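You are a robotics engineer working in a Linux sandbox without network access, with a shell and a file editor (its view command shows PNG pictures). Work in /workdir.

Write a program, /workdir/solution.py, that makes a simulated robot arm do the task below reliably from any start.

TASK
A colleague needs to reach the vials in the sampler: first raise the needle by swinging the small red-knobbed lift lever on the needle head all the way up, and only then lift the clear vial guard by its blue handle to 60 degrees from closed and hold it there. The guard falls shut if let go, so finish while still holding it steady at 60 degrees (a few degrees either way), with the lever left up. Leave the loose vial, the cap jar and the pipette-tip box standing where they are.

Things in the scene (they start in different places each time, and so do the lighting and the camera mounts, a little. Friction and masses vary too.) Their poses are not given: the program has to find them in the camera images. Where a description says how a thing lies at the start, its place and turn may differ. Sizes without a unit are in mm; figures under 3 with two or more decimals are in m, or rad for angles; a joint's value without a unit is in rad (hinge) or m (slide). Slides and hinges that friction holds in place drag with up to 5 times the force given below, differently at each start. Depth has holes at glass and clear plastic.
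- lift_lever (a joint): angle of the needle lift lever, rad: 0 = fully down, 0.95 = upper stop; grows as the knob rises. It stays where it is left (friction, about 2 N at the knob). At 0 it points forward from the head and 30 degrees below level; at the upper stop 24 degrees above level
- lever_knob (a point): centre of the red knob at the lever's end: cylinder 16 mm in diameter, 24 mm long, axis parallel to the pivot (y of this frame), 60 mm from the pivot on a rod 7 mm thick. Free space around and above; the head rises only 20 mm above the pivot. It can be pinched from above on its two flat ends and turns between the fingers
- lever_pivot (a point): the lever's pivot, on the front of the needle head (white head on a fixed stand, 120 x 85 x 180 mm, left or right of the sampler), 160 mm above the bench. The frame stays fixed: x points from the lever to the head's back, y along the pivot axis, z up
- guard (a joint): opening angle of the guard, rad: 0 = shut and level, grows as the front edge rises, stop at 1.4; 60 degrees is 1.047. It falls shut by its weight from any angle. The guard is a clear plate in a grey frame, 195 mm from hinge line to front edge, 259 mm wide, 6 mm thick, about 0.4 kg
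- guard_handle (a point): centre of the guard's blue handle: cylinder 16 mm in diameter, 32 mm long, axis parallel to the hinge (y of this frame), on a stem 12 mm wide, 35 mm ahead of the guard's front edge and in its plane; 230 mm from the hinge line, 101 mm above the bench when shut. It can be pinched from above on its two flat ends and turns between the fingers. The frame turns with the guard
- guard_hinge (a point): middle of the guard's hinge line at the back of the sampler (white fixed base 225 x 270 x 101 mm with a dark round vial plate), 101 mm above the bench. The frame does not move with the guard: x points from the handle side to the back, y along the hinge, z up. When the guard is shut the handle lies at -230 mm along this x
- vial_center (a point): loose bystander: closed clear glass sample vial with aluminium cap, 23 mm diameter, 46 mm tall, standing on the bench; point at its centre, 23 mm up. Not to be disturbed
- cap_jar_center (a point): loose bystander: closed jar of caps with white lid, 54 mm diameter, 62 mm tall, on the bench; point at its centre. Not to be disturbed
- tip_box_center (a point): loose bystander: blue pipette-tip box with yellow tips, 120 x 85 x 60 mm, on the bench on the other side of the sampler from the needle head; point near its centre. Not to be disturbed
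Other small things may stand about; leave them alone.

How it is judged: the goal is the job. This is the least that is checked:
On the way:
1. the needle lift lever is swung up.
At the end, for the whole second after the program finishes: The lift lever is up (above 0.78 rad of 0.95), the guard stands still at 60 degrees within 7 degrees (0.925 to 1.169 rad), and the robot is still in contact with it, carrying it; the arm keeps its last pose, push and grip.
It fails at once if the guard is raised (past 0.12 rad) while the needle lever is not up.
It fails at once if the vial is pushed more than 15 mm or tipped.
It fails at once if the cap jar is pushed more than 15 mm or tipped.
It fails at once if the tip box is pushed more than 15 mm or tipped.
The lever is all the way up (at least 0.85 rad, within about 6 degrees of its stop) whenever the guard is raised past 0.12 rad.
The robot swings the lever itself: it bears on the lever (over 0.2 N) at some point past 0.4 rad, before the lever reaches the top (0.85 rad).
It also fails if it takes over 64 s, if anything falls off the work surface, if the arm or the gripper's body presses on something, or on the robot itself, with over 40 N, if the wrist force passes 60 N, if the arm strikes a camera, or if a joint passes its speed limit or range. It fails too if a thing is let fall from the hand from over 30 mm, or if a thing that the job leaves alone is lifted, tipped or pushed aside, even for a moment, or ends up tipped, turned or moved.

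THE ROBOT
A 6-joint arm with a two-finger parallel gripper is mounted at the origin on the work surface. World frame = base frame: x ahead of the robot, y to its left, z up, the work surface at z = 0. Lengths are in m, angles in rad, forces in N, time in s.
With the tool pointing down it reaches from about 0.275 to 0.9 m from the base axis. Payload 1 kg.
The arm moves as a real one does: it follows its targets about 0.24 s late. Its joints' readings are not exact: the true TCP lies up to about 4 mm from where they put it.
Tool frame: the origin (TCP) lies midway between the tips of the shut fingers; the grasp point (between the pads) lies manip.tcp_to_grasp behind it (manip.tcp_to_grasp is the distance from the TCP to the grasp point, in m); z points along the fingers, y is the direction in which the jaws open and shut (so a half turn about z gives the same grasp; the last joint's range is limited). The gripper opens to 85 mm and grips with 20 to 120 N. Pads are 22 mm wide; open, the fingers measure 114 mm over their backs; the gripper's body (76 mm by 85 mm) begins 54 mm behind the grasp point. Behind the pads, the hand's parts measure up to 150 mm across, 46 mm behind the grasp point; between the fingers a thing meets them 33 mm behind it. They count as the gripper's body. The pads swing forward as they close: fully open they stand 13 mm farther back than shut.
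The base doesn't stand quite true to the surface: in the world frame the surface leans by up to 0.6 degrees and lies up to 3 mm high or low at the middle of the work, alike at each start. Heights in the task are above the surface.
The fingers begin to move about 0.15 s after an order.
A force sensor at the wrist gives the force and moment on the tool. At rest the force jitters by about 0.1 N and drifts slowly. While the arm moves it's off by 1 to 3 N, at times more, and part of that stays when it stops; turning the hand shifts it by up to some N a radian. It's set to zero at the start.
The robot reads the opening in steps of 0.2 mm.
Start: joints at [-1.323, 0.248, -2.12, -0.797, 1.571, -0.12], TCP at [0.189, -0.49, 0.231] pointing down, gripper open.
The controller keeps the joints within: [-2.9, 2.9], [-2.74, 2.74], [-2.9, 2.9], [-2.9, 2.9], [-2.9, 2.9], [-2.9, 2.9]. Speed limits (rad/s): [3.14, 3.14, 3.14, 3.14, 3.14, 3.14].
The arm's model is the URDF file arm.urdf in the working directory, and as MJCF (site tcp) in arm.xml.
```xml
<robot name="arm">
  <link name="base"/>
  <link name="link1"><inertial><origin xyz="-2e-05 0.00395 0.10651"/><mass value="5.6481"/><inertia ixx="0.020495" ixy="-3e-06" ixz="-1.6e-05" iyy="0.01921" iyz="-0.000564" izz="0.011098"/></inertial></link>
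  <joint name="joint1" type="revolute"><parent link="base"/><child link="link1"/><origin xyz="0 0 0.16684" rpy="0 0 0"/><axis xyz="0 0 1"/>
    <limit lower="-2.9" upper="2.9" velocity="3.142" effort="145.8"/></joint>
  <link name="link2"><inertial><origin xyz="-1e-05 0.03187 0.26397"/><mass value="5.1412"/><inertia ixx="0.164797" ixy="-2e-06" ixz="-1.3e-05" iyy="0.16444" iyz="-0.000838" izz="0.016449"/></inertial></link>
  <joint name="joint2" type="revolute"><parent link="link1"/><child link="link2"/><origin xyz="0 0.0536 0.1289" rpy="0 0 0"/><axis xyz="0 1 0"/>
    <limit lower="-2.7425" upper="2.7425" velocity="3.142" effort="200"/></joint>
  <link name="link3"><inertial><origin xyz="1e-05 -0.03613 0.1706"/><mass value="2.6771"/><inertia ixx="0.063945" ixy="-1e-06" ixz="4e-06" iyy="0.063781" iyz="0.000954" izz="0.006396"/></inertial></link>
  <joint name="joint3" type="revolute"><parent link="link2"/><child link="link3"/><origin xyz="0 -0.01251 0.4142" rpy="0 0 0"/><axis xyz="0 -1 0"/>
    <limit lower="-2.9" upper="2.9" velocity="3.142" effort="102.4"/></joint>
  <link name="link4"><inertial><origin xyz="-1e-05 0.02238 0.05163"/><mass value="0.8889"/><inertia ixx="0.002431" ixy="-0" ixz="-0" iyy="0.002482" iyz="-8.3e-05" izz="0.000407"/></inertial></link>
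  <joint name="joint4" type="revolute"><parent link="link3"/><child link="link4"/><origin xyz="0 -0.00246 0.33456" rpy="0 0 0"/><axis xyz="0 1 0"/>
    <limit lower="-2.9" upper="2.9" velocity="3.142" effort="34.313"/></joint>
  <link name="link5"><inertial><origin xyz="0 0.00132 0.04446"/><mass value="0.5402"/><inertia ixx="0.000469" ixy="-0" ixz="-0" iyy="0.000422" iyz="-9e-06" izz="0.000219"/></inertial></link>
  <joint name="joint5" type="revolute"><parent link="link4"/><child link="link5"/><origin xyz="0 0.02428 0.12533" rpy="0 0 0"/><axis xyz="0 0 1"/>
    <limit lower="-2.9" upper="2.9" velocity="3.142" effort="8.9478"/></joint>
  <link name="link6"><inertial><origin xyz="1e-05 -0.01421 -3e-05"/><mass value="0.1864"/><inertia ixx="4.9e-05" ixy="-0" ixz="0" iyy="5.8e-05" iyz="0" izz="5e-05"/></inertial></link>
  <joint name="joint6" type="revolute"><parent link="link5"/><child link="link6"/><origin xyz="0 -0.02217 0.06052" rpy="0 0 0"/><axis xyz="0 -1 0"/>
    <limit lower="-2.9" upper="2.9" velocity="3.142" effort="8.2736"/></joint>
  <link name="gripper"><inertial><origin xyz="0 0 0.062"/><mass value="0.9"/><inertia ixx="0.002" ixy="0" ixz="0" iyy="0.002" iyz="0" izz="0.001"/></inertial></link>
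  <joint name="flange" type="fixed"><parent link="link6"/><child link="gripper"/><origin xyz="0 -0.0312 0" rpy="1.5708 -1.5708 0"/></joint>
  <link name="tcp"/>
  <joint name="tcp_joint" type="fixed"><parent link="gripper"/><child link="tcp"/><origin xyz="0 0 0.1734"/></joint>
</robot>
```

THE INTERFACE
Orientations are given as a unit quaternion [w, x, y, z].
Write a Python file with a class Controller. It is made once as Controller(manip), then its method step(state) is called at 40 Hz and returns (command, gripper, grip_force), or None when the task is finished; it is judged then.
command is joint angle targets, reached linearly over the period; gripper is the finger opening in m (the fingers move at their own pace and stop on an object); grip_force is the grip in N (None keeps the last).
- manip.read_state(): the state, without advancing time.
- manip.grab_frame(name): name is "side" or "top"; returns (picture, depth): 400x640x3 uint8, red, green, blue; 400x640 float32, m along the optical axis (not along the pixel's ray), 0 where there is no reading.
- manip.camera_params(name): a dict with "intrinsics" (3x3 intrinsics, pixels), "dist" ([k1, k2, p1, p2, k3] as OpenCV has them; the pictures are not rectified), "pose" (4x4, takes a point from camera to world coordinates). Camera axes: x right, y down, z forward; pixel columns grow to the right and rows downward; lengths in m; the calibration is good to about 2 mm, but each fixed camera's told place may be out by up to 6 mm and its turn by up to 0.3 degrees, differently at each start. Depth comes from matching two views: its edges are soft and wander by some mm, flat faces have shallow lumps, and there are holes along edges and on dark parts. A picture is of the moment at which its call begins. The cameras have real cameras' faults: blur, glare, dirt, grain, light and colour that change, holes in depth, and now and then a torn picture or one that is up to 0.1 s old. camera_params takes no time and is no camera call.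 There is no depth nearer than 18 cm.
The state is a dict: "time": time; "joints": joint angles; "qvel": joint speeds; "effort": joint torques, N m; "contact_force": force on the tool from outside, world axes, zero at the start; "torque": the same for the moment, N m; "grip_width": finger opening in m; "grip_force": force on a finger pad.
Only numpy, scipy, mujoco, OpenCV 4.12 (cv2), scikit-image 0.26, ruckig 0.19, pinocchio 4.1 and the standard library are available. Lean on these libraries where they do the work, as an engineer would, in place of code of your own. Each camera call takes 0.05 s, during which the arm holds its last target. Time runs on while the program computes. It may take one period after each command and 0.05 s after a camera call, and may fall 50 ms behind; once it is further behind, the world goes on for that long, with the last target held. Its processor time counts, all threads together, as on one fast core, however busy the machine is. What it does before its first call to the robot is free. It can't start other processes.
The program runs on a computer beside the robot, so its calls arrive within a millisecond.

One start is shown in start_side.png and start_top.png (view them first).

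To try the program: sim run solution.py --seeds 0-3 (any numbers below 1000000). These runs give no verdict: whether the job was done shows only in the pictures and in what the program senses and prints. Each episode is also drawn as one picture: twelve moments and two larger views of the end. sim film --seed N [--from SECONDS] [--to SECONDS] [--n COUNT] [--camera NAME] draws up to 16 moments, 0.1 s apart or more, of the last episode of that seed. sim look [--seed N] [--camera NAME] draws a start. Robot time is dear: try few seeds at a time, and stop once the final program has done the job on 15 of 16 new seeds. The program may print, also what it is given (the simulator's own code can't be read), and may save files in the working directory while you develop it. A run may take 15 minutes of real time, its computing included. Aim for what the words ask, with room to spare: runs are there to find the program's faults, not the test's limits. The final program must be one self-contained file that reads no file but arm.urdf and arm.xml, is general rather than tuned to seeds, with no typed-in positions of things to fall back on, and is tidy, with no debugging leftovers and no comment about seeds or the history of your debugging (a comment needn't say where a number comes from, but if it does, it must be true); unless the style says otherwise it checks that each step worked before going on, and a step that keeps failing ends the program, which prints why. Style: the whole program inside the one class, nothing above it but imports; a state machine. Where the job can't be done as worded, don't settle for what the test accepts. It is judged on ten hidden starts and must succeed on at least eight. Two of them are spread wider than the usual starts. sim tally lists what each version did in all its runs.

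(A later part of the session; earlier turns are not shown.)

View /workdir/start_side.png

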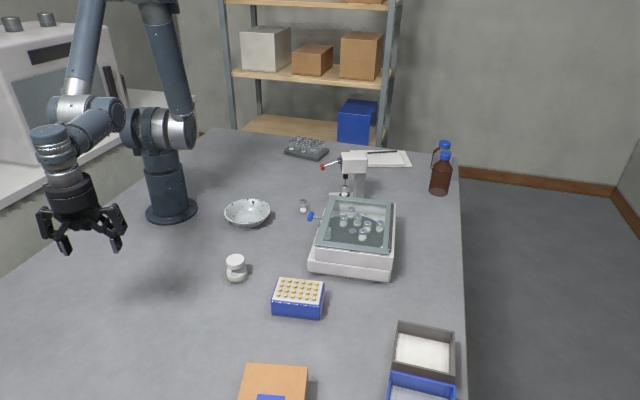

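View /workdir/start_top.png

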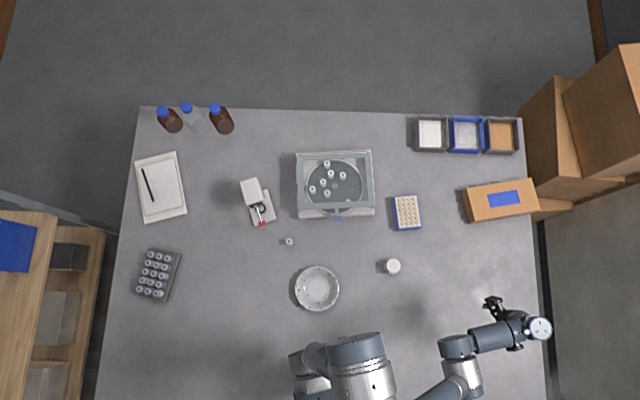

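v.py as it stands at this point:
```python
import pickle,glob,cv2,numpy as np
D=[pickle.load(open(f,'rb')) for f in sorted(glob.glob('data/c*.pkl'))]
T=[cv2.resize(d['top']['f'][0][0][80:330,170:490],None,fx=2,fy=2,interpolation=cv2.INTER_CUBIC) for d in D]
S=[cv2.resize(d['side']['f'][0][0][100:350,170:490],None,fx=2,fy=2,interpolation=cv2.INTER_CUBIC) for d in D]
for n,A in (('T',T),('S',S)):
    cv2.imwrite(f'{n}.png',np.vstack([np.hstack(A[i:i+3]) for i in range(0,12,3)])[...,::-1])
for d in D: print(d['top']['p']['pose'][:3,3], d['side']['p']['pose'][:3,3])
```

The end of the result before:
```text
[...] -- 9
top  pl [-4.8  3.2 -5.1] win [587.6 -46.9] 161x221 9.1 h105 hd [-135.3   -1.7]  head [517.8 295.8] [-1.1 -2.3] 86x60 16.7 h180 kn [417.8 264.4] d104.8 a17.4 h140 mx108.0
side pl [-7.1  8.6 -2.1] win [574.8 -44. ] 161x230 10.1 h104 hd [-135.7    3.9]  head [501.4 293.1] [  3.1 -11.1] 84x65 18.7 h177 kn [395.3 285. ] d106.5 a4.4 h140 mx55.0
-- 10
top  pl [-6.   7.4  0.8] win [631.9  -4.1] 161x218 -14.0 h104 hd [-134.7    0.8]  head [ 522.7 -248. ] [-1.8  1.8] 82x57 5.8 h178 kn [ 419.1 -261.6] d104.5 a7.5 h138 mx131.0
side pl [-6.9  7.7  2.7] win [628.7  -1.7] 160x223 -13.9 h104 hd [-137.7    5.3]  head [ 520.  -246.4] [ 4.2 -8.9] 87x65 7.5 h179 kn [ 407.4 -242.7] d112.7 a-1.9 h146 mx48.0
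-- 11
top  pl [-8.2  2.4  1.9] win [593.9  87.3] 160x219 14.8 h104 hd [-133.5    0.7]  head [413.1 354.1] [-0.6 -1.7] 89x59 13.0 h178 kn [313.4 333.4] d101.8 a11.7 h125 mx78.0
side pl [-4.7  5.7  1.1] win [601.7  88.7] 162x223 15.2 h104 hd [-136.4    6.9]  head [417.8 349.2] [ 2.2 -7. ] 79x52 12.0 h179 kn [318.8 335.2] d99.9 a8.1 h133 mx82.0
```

```bash
cd /workdir; cat > solution.py <<'E'
from types import SimpleNamespace

import cv2
import mujoco
import numpy as np
from ruckig import InputParameter, Ruckig, Trajectory
from scipy import ndimage
from scipy.spatial.transform import Rotation


class Controller:
    """Swings the needle lever up, then lifts the vial guard to 60 degrees and holds it.

    survey -> approach -> pinch -> swing_lever -> check_lever
           -> approach -> pinch -> lift_guard -> hold -> done

    Each state is a generator: it yields once per control period and returns the name of
    the next state. A state whose check fails goes to `recover`, which clears the view for
    a new survey, or to `failed` once the attempts or the time are used up.
    """

    DT = 0.025
    TIME_LIMIT = 62.0
    MAX_ATTEMPTS = 3
    UP = np.array([0.0, 0.0, 1.0])

    # Needle head and lever. Elevations are angles above level, seen from the pivot.
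    HEAD_TOP = 0.180
    HEAD_TO_KNOB = 0.102
    PIVOT_HEIGHT = 0.160
    LEVER_RADIUS = 0.060
    LEVER_DOWN = np.radians(-30.0)
    LEVER_UP = LEVER_DOWN + 0.95
    KNOB_LENGTH = 0.024

    # Guard. The window is its clear plate, which shows as a hole in the depth picture.
    HINGE_HEIGHT = 0.101
    GUARD_TOP = 0.104
    GUARD_RADIUS = 0.230
    GUARD_GOAL = np.radians(60.0)
    HANDLE_LENGTH = 0.032
    WINDOW_SIZE = (0.160, 0.220)
    WINDOW_TO_HANDLE = 0.135

    # Hand and arm.
    TRAVEL_HEIGHT = 0.30
    JAW_CLEARANCE = 0.036
    GRIP_FORCE = 25.0
    LEAN = np.radians(15.0)
    COMPLIANCE = 0.0004  # m/s of give for each N
    FORCE_DEADBAND = 1.0
    BUMP_FORCE = 12.0
    STOP_FORCE = 7.0
    MAX_FORCE = 35.0

    def __init__(self, manip):
        self.manip = manip
        self.model = mujoco.MjModel.from_xml_path("arm.xml")
        self.data = mujoco.MjData(self.model)
        self.tcp = self.model.site("tcp").id

        self.sensed = None
        self.home = None
        self.target = None
        self.opening = 0.085
        self.force = np.zeros(3)
        self.force_zero = np.zeros(3)

        self.lever = None
        self.guard = None
        self.part = None
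        self.lever_is_up = False
        self.attempts = 0
        self.problem = ""

        self.state = "survey"
        self.running = self.survey()

    # ------------------------------------------------------------------ state machine

    def step(self, state):
        self.sensed = state
        if self.home is None:
            self.home = np.array(state["joints"])
            self.target = self.home.copy()
        self.force += 0.5 * (state["contact_force"] - self.force)
        if state["time"] > self.TIME_LIMIT:
            self.state, self.problem = "failed", f"out of time in {self.state}"

        while self.state not in ("done", "failed"):
            try:
                next(self.running)
                return self.target, self.opening, self.GRIP_FORCE
            except StopIteration as finished:
                self.state = finished.value
            except RuntimeError as error:
                self.state = self.setback(str(error))
            if self.state not in ("done", "failed"):
                self.running = getattr(self, self.state)()

        if self.state == "failed":
            print(f"Giving up: {self.problem}.")
        else:
            print("The lever is up and the guard is held at 60 degrees.")
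        return None

    def setback(self, problem):
        """Counts a failed check and names the state that follows it."""
        self.problem = f"{problem} (in {self.state})"
        self.attempts += 1
        print(f"Attempt {self.attempts} failed: {self.problem}.")
        return "recover" if self.attempts < self.MAX_ATTEMPTS else "failed"

    def survey(self):
        """Finds the guard and the lever with the arm out of the way."""
        top, side = self.look("top"), self.look("side")
        self.guard, shift = self.find_guard(top, side)
        if not self.lever_is_up:
            self.lever = self.find_lever(top, side, shift)
        self.part = self.guard if self.lever_is_up else self.lever
        yield
        return "approach"

    def approach(self):
        """Brings the open jaws down around the knob or the handle."""
        part = self.part
        grip = self.arc_point(part, part.elevation)
        self.opening = part.length + self.JAW_CLEARANCE
        yield from self.rise()
        yield from self.move_joints(self.hover_joints(part, grip))
        yield from self.move_line(grip + 0.05 * self.UP, speed=0.15)
        yield from self.tare()
        yield from self.move_line(grip, speed=0.03, force_limit=self.BUMP_FORCE)
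        yield from self.tare()
        return "pinch"

    def pinch(self):
        """Shuts the jaws slowly, giving way sideways so that they centre on the part."""
        part = self.part
        point, turn = self.hand_pose(self.target)
        squeeze = part.length - 0.012
        while self.opening > squeeze:
            self.opening = max(squeeze, self.opening - 0.015 * self.DT)
            point = point + self.give(part.axis)
            yield from self.servo(point, turn)
        self.opening = 0.0
        for _ in self.ticks(0.8):
            point = point + self.give(part.axis)
            yield from self.servo(point, turn)
        self.check_grip()
        part.pivot = part.pivot + point - self.arc_point(part, part.elevation)
        return "lift_guard" if part is self.guard else "swing_lever"

    def swing_lever(self):
        """Swings the lever until its upper stop is felt, then lets go."""
        lever = self.lever
        drags = []
        while True:
            remaining = self.LEVER_UP - lever.elevation
            if remaining < -0.3:
                raise RuntimeError("the lever's upper stop was not felt")
            rate = np.interp(remaining, [0.15, 0.35], [0.06, 0.22])
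            yield from self.swing_to(lever.elevation + rate * self.DT)
            drag = -self.load() @ self.tangent(lever)
            if remaining > 0.15 or len(drags) < 20:
                drags.append(drag)
            elif drag > np.median(drags[-30:]) + self.STOP_FORCE:
                break
        for _ in self.ticks(0.4):
            yield from self.swing_to(lever.elevation)
        yield from self.let_go()
        yield from self.rise()
        return "check_lever"

    def check_lever(self):
        """Confirms in a camera picture that the lever stayed up."""
        yield from self.wait(0.4)
        elevation = self.see_lever_elevation()
        if elevation < self.LEVER_UP - 0.12:
            raise RuntimeError("the lever is not all the way up")
        self.lever_is_up = True
        self.part = self.guard
        return "approach"

    def lift_guard(self):
        """Carries the handle along its arc."""
        for share in self.ease(7.0):
            yield from self.swing_to(share * self.GUARD_GOAL)
        return "hold"

    def hold(self):
        """Lets the arm settle and confirms the grip and the guard's angle."""
        for _ in self.ticks(1.0):
            yield from self.swing_to(self.GUARD_GOAL)
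        yield from self.wait(0.8)
        self.check_grip()
        arm = self.hand_pose(self.sensed["joints"])[0] - self.guard.pivot
        angle = np.arctan2(arm @ self.UP, -arm @ self.guard.back)
        if abs(angle - self.GUARD_GOAL) > np.radians(3.0):
            raise RuntimeError(f"the guard stands at {np.degrees(angle):.0f} degrees")
        return "done"

    def recover(self):
        """Sets the guard down if it is in the hand, lets go and returns to the start pose."""
        if self.part is self.guard and self.part is not None and self.is_gripping():
            start = self.guard.elevation
            for share in self.ease(0.5 + 4.0 * start):
                yield from self.swing_to((1.0 - share) * start)
        if self.part is not None:
            yield from self.let_go()
            yield from self.rise()
            point, turn = self.hand_pose(self.home)
            point[2] = self.TRAVEL_HEIGHT
            yield from self.move_joints(self.solve_ik(point, turn, self.home))
            self.part = None
        yield from self.wait(0.5)
        return "survey"

    # ------------------------------------------------------------------ perception

    def look(self, camera, frames=5):
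        """Takes the median of several frames and measures heights from the bench in it."""
        shots = [self.manip.grab_frame(camera) for _ in range(frames)]
        picture, depth = (np.sort(stack, axis=0)[frames // 2] for stack in zip(*shots))
        params = self.manip.camera_params(camera)
        rows, columns = np.indices(depth.shape, dtype=np.float32)
        pixels = np.dstack([columns, rows]).reshape(-1, 1, 2)
        flat = cv2.undistortPoints(pixels, params["intrinsics"], params["dist"])
        rays = np.dstack([flat.reshape(*depth.shape, 2), np.ones(depth.shape)])
        rays = rays @ params["pose"][:3, :3].T
        origin = params["pose"][:3, 3]
        points = origin + rays * depth[..., None]

        reach = np.hypot(points[..., 0], points[..., 1])
        bench = points[(depth > 0) & (abs(points[..., 2]) < 0.03) & (reach < 0.9)
                       & (points[..., 0] > 0.2)][::5]
        if len(bench) < 500:
            raise RuntimeError(f"the {camera} camera does not show the bench")
        design = np.column_stack([bench[:, :2], np.ones(len(bench))])
        inliers = np.ones(len(bench), bool)
        for tolerance in (0.012, 0.008, 0.005, 0.005):
            plane = np.linalg.lstsq(design[inliers], bench[inliers, 2], rcond=None)[0]
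            inliers = abs(design @ plane - bench[:, 2]) < tolerance
        normal = np.array([-plane[0], -plane[1], 1.0])
        height = np.where(depth > 0, points @ normal - plane[2], np.nan)

        red, green, blue = np.moveaxis(picture.astype(np.float32), -1, 0)
        return SimpleNamespace(origin=origin, rays=rays, normal=normal, level=plane[2],
                               height=height, redness=red - np.maximum(green, blue),
                               blueness=blue - np.maximum(red, green))

    @staticmethod
    def at_height(view, rays, height):
        """Where rays of a view pass a given height above the bench."""
        along = (height + view.level - view.origin @ view.normal) / (rays @ view.normal)
        return view.origin + rays * along[..., None]

    @staticmethod
    def pixels_near(view, point, radius):
        """Mask of the pixels whose rays pass within `radius` of a point."""
        miss = np.linalg.norm(np.cross(view.rays, point - view.origin), axis=-1)
        return miss < radius * np.linalg.norm(view.rays, axis=-1)

    @staticmethod
    def colour_spot(view, colour, region):
        """The strongest spot of a colour in a region (its mask and central ray), or None."""
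        if not region.any():
            return None
        contrast = np.where(region, colour - np.median(colour[region]), 0.0)
        smooth = cv2.GaussianBlur(contrast, (0, 0), 1.0)
        peak = np.unravel_index(smooth.argmax(), smooth.shape)
        if smooth[peak] < 10.0:
            return None
        labels, _ = ndimage.label(smooth > 0.45 * smooth[peak])
        mask = labels == labels[peak]
        return SimpleNamespace(mask=mask, ray=np.average(view.rays[mask], 0, smooth[mask]))

    def rectangles(self, view, mask, height):
        """Yields each patch of a mask with the rectangle that it covers at a given height."""
        labels, _ = ndimage.label(ndimage.binary_opening(mask, iterations=2))
        for label in np.flatnonzero(np.bincount(labels.ravel()) > 80)[1:]:
            patch = labels == label
            points = self.at_height(view, view.rays[patch], height)
            centre, size, degrees = cv2.minAreaRect(points[:, :2].astype(np.float32))
            yaw = np.radians(degrees if size[0] < size[1] else degrees + 90.0)
            yield SimpleNamespace(mask=patch, size=np.sort(size), mean=points.mean(axis=0),
                                  centre=np.append(centre, points[:, 2].mean()),
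                                  short_way=np.array([np.cos(yaw), np.sin(yaw), 0.0]))

    def hinged_part(self, grip, back, radius, elevation, length):
        """Describes a part that is pinched at `grip` and swings up about a level axis."""
        back = np.append(back[:2], 0.0) / np.linalg.norm(back[:2])
        pivot = grip + radius * (np.cos(elevation) * back - np.sin(elevation) * self.UP)
        return SimpleNamespace(pivot=pivot, back=back, axis=np.cross(self.UP, back),
                               radius=radius, elevation=elevation, length=length)

    def find_guard(self, top, side):
        """Returns the guard, and how far the side camera's world is shifted from the top's."""
        windows = []
        for window in self.rectangles(top, np.isnan(top.height), self.GUARD_TOP):
            misfit = abs(window.size - self.WINDOW_SIZE).max()
            if misfit < 0.04:
                rim = ndimage.binary_dilation(window.mask, iterations=3)
                if abs(np.nanmedian(top.height[rim]) - self.GUARD_TOP) < 0.02:
                    windows.append((misfit, window))
        if not windows:
            raise RuntimeError("the shut guard was not found")
        window = min(windows, key=lambda entry: entry[0])[1]

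        def raised_pixels(back):
            near = self.pixels_near(top, window.centre - self.WINDOW_TO_HANDLE * back, 0.012)
            return np.count_nonzero(top.height[near] > 0.08)

        back = max(window.short_way, -window.short_way, key=raised_pixels)
        expected = window.centre - self.WINDOW_TO_HANDLE * back
        seen = []
        for view in (top, side):
            region = self.pixels_near(view, expected, 0.035)
            spot = self.colour_spot(view, np.where(view.height < 0.07, 0.0, view.blueness), region)
            seen.append(None if spot is None else self.at_height(view, spot.ray, self.HINGE_HEIGHT))
        if seen[0] is None and seen[1] is None:
            raise RuntimeError("the guard's blue handle was not found")
        from_top = expected if seen[0] is None else seen[0]
        shift = np.zeros(3) if seen[1] is None else seen[1] - from_top
        guard = self.hinged_part(from_top + shift / 2, back, self.GUARD_RADIUS, 0.0,
                                 self.HANDLE_LENGTH)
        return guard, shift

    def find_head(self, top):
        """Returns the middle of the needle head's top and the red spot in front of it."""
        found = []
        for head in self.rectangles(top, abs(top.height - self.HEAD_TOP) < 0.018, self.HEAD_TOP):
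            if not (0.04 < head.size[0] < 0.08 and 0.065 < head.size[1] < 0.12):
                continue
            points = self.at_height(top, top.rays, self.PIVOT_HEIGHT - 0.015)
            distance = np.linalg.norm((points - head.mean)[..., :2], axis=-1)
            ring = abs(distance - self.HEAD_TO_KNOB) < 0.03
            raised = ndimage.binary_dilation(top.height > 0.11, iterations=2)
            spot = self.colour_spot(top, np.where(raised, top.redness, 0.0), ring)
            if spot is not None:
                found.append((top.redness[spot.mask].mean(), head.mean, spot))
        if not found:
            raise RuntimeError("the needle head with its red knob was not found")
        return max(found, key=lambda entry: entry[0])[1:]

    def find_lever(self, top, side, shift):
        """Returns the lever. The knob's height is where the two cameras' rays meet."""
        head, spot = self.find_head(top)
        elevations = np.linspace(self.LEVER_DOWN, self.LEVER_UP, 96)
        heights = self.PIVOT_HEIGHT + self.LEVER_RADIUS * np.sin(elevations)
        from_top = np.array([self.at_height(top, spot.ray, height) for height in heights])
        region = np.any([self.pixels_near(side, point + shift, 0.025)
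                         for point in from_top[::19]], axis=0)
        side_spot = self.colour_spot(side, np.where(side.height < 0.09, 0.0, side.redness), region)
        if side_spot is None:
            raise RuntimeError("the side camera does not show the red knob")
        from_side = np.array([self.at_height(side, side_spot.ray, height) for height in heights])
        gaps = np.linalg.norm((from_side - from_top - shift)[:, :2], axis=1)
        best = gaps.argmin()
        if gaps[best] > 0.02:
            raise RuntimeError("the cameras disagree about the red knob")
        knob = (from_top[best] + from_side[best]) / 2
        lever = self.hinged_part(knob, head - from_top[best], self.LEVER_RADIUS, elevations[best],
                                 self.KNOB_LENGTH)
        lever.side_pivot = lever.pivot + from_side[best] - knob
        return lever

    def see_lever_elevation(self):
        """Measures the lever's elevation from the knob's place in the side picture."""
        side = self.look("side", frames=3)
        lever = self.lever
        elevations = np.arange(self.LEVER_DOWN, self.LEVER_UP + 0.3, 0.01)
        arc = np.array([lever.side_pivot + self.arc_point(lever, elevation) - lever.pivot
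                        for elevation in elevations])
        region = np.any([self.pixels_near(side, point, 0.02) for point in arc[::20]], axis=0)
        spot = self.colour_spot(side, np.where(side.height < 0.09, 0.0, side.redness), region)
        if spot is None:
            raise RuntimeError("the red knob is hidden")
        return elevations[np.linalg.norm(np.cross(arc - side.origin, spot.ray), axis=1).argmin()]

    # ------------------------------------------------------------------ contact

    def load(self):
        """The smoothed force on the hand since the last tare."""
        return self.force - self.force_zero

    def tare(self):
        yield from self.wait(0.6)
        self.force_zero = self.force.copy()

    def give(self, direction):
        """This period's step along a direction in which the hand gives way to force."""
        push = self.load() @ direction
        excess = push - np.clip(push, -self.FORCE_DEADBAND, self.FORCE_DEADBAND)
        return direction * excess * self.COMPLIANCE * self.DT

    def is_gripping(self):
        return abs(self.sensed["grip_width"] - self.part.length) < 0.004

    def check_grip(self):
        if not self.is_gripping():
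            raise RuntimeError(f"no hold on the part, jaws at {self.sensed['grip_width']:.3f} m")

    def arc_point(self, part, elevation):
        outward = np.sin(elevation) * self.UP - np.cos(elevation) * part.back
        return part.pivot + part.radius * outward

    def tangent(self, part):
        return np.cos(part.elevation) * self.UP + np.sin(part.elevation) * part.back

    def swing_to(self, elevation):
        """One period along the held part's arc, giving way radially and sideways."""
        part = self.part
        self.check_grip()
        if np.linalg.norm(self.load()) > self.MAX_FORCE:
            raise RuntimeError("the part resists too hard")
        part.elevation = elevation
        radial = np.cross(part.axis, self.tangent(part))
        part.pivot = part.pivot + self.give(radial) + self.give(part.axis)
        yield from self.servo(self.arc_point(part, elevation), self.hand_pose(self.target)[1])

    def let_go(self):
        self.opening = self.part.length + self.JAW_CLEARANCE
        yield from self.wait(0.9)

    # ------------------------------------------------------------------ motion

    def ticks(self, seconds):
        return range(int(np.ceil(seconds / self.DT)))

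    def wait(self, seconds):
        for _ in self.ticks(seconds):
            yield

    def ease(self, seconds):
        """Shares from 0 to 1, one for each period, starting and ending at rest."""
        phase = np.linspace(0.0, np.pi, len(self.ticks(seconds)) + 1)[1:]
        return (1.0 - np.cos(phase)) / 2

    def hand_pose(self, joints):
        """The grasp point and the tool's rotation matrix."""
        self.data.qpos[:] = joints
        mujoco.mj_kinematics(self.model, self.data)
        turn = self.data.site_xmat[self.tcp].reshape(3, 3).copy()
        return self.data.site_xpos[self.tcp] - self.manip.tcp_to_grasp * turn[:, 2], turn

    def solve_ik(self, point, turn, joints):
        """Joints near the given ones that put the grasp point and the tool as asked."""
        joints = np.array(joints)
        jacobian = np.zeros((6, 6))
        for _ in range(100):
            now_point, now_turn = self.hand_pose(joints)
            error = np.append(point - now_point, Rotation.from_matrix(turn @ now_turn.T).as_rotvec())
            if np.linalg.norm(error) < 1e-6:
                break
            mujoco.mj_comPos(self.model, self.data)
            mujoco.mj_jac(self.model, self.data, jacobian[:3], jacobian[3:], now_point,
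                          self.model.site_bodyid[self.tcp])
            change = np.linalg.lstsq(jacobian, error, rcond=1e-4)[0]
            joints += change / max(1.0, abs(change).max() / 0.2)
        if np.linalg.norm(error) > 1e-4 or np.any(abs(joints) > self.model.jnt_range[:, 1] - 0.05):
            raise RuntimeError("the pose is out of reach")
        return joints

    def hover_joints(self, part, grip):
        """Joints above a part: jaws along its axis, the hand leaning away from its pivot."""
        point = np.append(grip[:2], self.TRAVEL_HEIGHT)
        fingers = np.sin(self.LEAN) * part.back - np.cos(self.LEAN) * self.UP
        guess = self.home.copy()
        guess[0] = np.arctan2(grip[1], grip[0])
        guess[5] = 0.0
        jaws = part.axis * np.copysign(1.0, part.axis @ self.hand_pose(guess)[1][:, 1])
        return self.solve_ik(point, np.column_stack([np.cross(jaws, fingers), jaws, fingers]), guess)

    def servo(self, point, turn):
        self.target = self.solve_ik(point, turn, self.target)
        yield

    def move_line(self, goal, speed, force_limit=np.inf):
        start, turn = self.hand_pose(self.target)
        for share in self.ease(0.3 + np.linalg.norm(goal - start) / speed):
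            if np.linalg.norm(self.load()) > force_limit:
                raise RuntimeError("the hand bumped into something")
            yield from self.servo(start + share * (goal - start), turn)

    def rise(self):
        point = self.hand_pose(self.target)[0]
        if point[2] < self.TRAVEL_HEIGHT - 0.005:
            yield from self.move_line(np.append(point[:2], self.TRAVEL_HEIGHT), speed=0.15)

    def move_joints(self, goal):
        request, trajectory = InputParameter(6), Trajectory(6)
        request.current_position, request.target_position = self.target, goal
        request.max_velocity = [1.2] * 6
        request.max_acceleration = [2.0] * 6
        request.max_jerk = [8.0] * 6
        Ruckig(6).calculate(request, trajectory)
        for tick in self.ticks(trajectory.duration):
            self.target = np.array(trajectory.at_time((tick + 1) * self.DT)[0])
            yield
E
cat > tail.py <<'E'


import pickle, os, time as _t
_Base = Controller
class Controller(_Base):
    def __init__(s, m):
        super().__init__(m); s.log=[]; s.last=None; s.views=[]
    def see_lever_elevation(s):
        e=super().see_lever_elevation(); print('seen lever %.3f  cmd %.3f'%(e-s.LEVER_DOWN, s.lever.elevation-s.LEVER_DOWN)); return e
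    def snap(s,n=5):
        return {c:dict(p=s.manip.camera_params(c), f=[s.manip.grab_frame(c) for _ in range(n)]) for c in ('side','top')}
    def step(s, st):
        if s.last is None: s.first=s.snap()
        r=super().step(st)
        if s.state!=s.last:
            p=s.part
            print('%.1f'%st['time'], s.state, 'w%.4f'%st['grip_width'], np.round(s.load(),1), '' if p is None else (np.round(p.pivot*1000,1).tolist(), round(float(np.degrees(np.arctan2(p.back[1],p.back[0]))),1), round(float(p.elevation),3)))
            s.last=s.state
        p=s.part
        s.log.append(dict(t=st['time'],state=s.state,f=st['contact_force']-s.force_zero,tq=st['torque'],w=st['grip_width'],gf=st['grip_force'],op=s.opening,cmd=s.hand_pose(s.target)[0],act=s.hand_pose(st['joints'])[0],q=st['joints'],
            el=None if p is None else p.elevation, piv=None if p is None else p.pivot.copy(), back=None if p is None else p.back))
        if r is None:
            name='/workdir/logs/%d_%d.pkl'%(_t.time(),os.getpid()); print(name)
            pickle.dump(dict(log=s.log,first=s.first,end=s.snap(3),guard=s.guard,lever=s.lever),open(name,'wb'))
        return r
E
cat > off.py <<'E'
import pickle,glob,numpy as np,time,sys
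from solution import Controller
np.set_printoptions(precision=1,suppress=True,linewidth=200)
class M:
    tcp_to_grasp=.0187
    def __init__(s,d):s.d=d;s.i=0
    def camera_params(s,c):return s.d[c]['p']
    def grab_frame(s,c):s.i+=1;f=s.d[c]['f'];return f[s.i%len(f)]
if __name__=='__main__':
  for f in sorted(glob.glob('data/c*.pkl'))+sorted(glob.glob('logs/*.pkl')):
    d=pickle.load(open(f,'rb'));d=d.get('first',d);c=Controller(M(d));t=time.process_time()
    c.home=np.array([-1.323,0.248,-2.12,-0.797,1.571,-0.12])
    try:
        T,S=c.look('top'),c.look('side');g,sh=c.find_guard(T,S);l=c.find_lever(T,S,sh);c.lever=l;t=time.process_time()-t
        head,_=c.find_head(T)
        print(f[5:],g.pivot*1e3,sh*1e3,l.pivot*1e3,'%.1f th %.2f %.2f hp %.1f t%.2f'%(np.degrees(np.arctan2(l.back[1],l.back[0])),l.elevation-c.LEVER_DOWN,c.see_lever_elevation()-c.LEVER_DOWN,1e3*(head+sh/2-l.pivot)@l.back,t),c.hover_joints(l,c.arc_point(l,l.elevation)),c.hover_joints(g,c.arc_point(g,0)))
    except RuntimeError as e: print(f,e)
E
mkdir -p logs; python3 off.py
```

```text
c00_939.pkl [656.2  21.9 102.9] [-4.8 -2.8  1.8] [ 488.4 -243.8  160. ] 15.4 th 0.02 0.02 hp 45.1 t0.83 [-0.7  0.1 -2.2 -0.9  1.8 -1. ] [-0.  -0.1 -2.5 -1.1  1.5  0.1]
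c01_1476.pkl [690.5   0.   98.6] [-2.7 -4.3  4.9] [ 537.3 -296.6  155.6] -3.8 th 0.22 0.22 hp 42.8 t0.77 [-0.7  0.2 -2.1 -1.   1.7 -0.6] [-0.1  0.  -2.4 -1.1  1.6 -0. ]
c02_1475.pkl [644.3  77.6  98.5] [-0.2 10.5 -8.7] [ 633.  -243.5  156.9] 14.5 th 0.23 0.23 hp 43.1 t0.66 [-0.6  0.4 -1.9 -0.9  1.8 -0.8] [-0.3 -0.1 -2.5 -1.   1.7 -0.7]
c03_1471.pkl [698.8 -17.3 102.7] [  0.2  11.8 -11.9] [ 528.2 -285.5  160.3] -9.5 th 0.09 0.09 hp 44.2 t0.81 [-0.7  0.2 -2.2 -1.   1.7 -0.5] [-0.1  0.  -2.4 -1.1  1.6 -0. ]
c04_1470.pkl [685.   -2.1  95.8] [ 5.4 -3.5  0.1] [ 497.  -382.3  153. ] -1.0 th 0.03 0.03 hp 47.2 t0.77 [-0.9  0.3 -2.  -0.9  1.8 -0.9] [-0.3  0.  -2.4 -1.1  1.7 -0.5]
c05_3512.pkl [726.2 185.2 101.7] [-2.2 -9.1  9.4] [376.  328.7 162.8] 9.4 th 0.10 0.10 hp 42.3 t0.79 [ 0.7  0.  -2.4 -1.1  1.4  0.5] [ 0.   0.2 -2.3 -1.1  1.7 -0.3]
c06_3515.pkl [715.1  -4.4 103.1] [ 6.3  9.3 -4.1] [604.3 336.1 162.9] -15.1 th 0.00 0.00 hp 46.3 t0.77 [ 0.5  0.4 -1.8 -0.9  1.4  0.8] [-0.1  0.1 -2.4 -1.1  1.5  0.1]
c07_3518.pkl [707.6 147.7 101.9] [-3.1  4.7  2.2] [ 631.4 -217.8  159.1] 28.9 th 0.05 0.05 hp 45.7 t0.75 [-0.6  0.4 -1.9 -0.8  1.8 -1.1] [ 0.1  0.1 -2.3 -1.1  1.6 -0. ]
c08_3521.pkl [703.5  32.5 101.4] [-0.8  3.3 -6.6] [549.  268.4 160.9] -2.3 th 0.05 0.05 hp 43.2 t0.67 [ 0.4  0.2 -2.1 -1.   1.5  0.5] [-0.2  0.1 -2.4 -1.1  1.7 -0.4]
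c09_5603.pkl [674.7 -31.6  97.5] [-13.6   4.2   3. ] [464.  280.6 158.8] 16.8 th 0.22 0.22 hp 46.1 t0.73 [ 0.5  0.1 -2.4 -1.1  1.5  0.2] [-0.3 -0.  -2.4 -1.1  1.7 -0.5]
c10_5605.pkl [722.7 -24.2 103.4] [-5.6  6.7  2.1] [ 472.3 -248.8  160.6] 7.8 th 0.21 0.21 hp 44.8 t0.54 [-0.8  0.1 -2.3 -1.   1.8 -0.9] [-0.   0.1 -2.3 -1.1  1.5  0.2]
c11_5609.pkl [689.2 114.8 103.3] [ 4.6  5.4 -0.7] [367.6 345.3 164.5] 9.9 th 0.03 0.03 hp 46.7 t0.54 [ 0.7  0.  -2.4 -1.1  1.4  0.6] [-0.   0.  -2.4 -1.1  1.6 -0.3]
```

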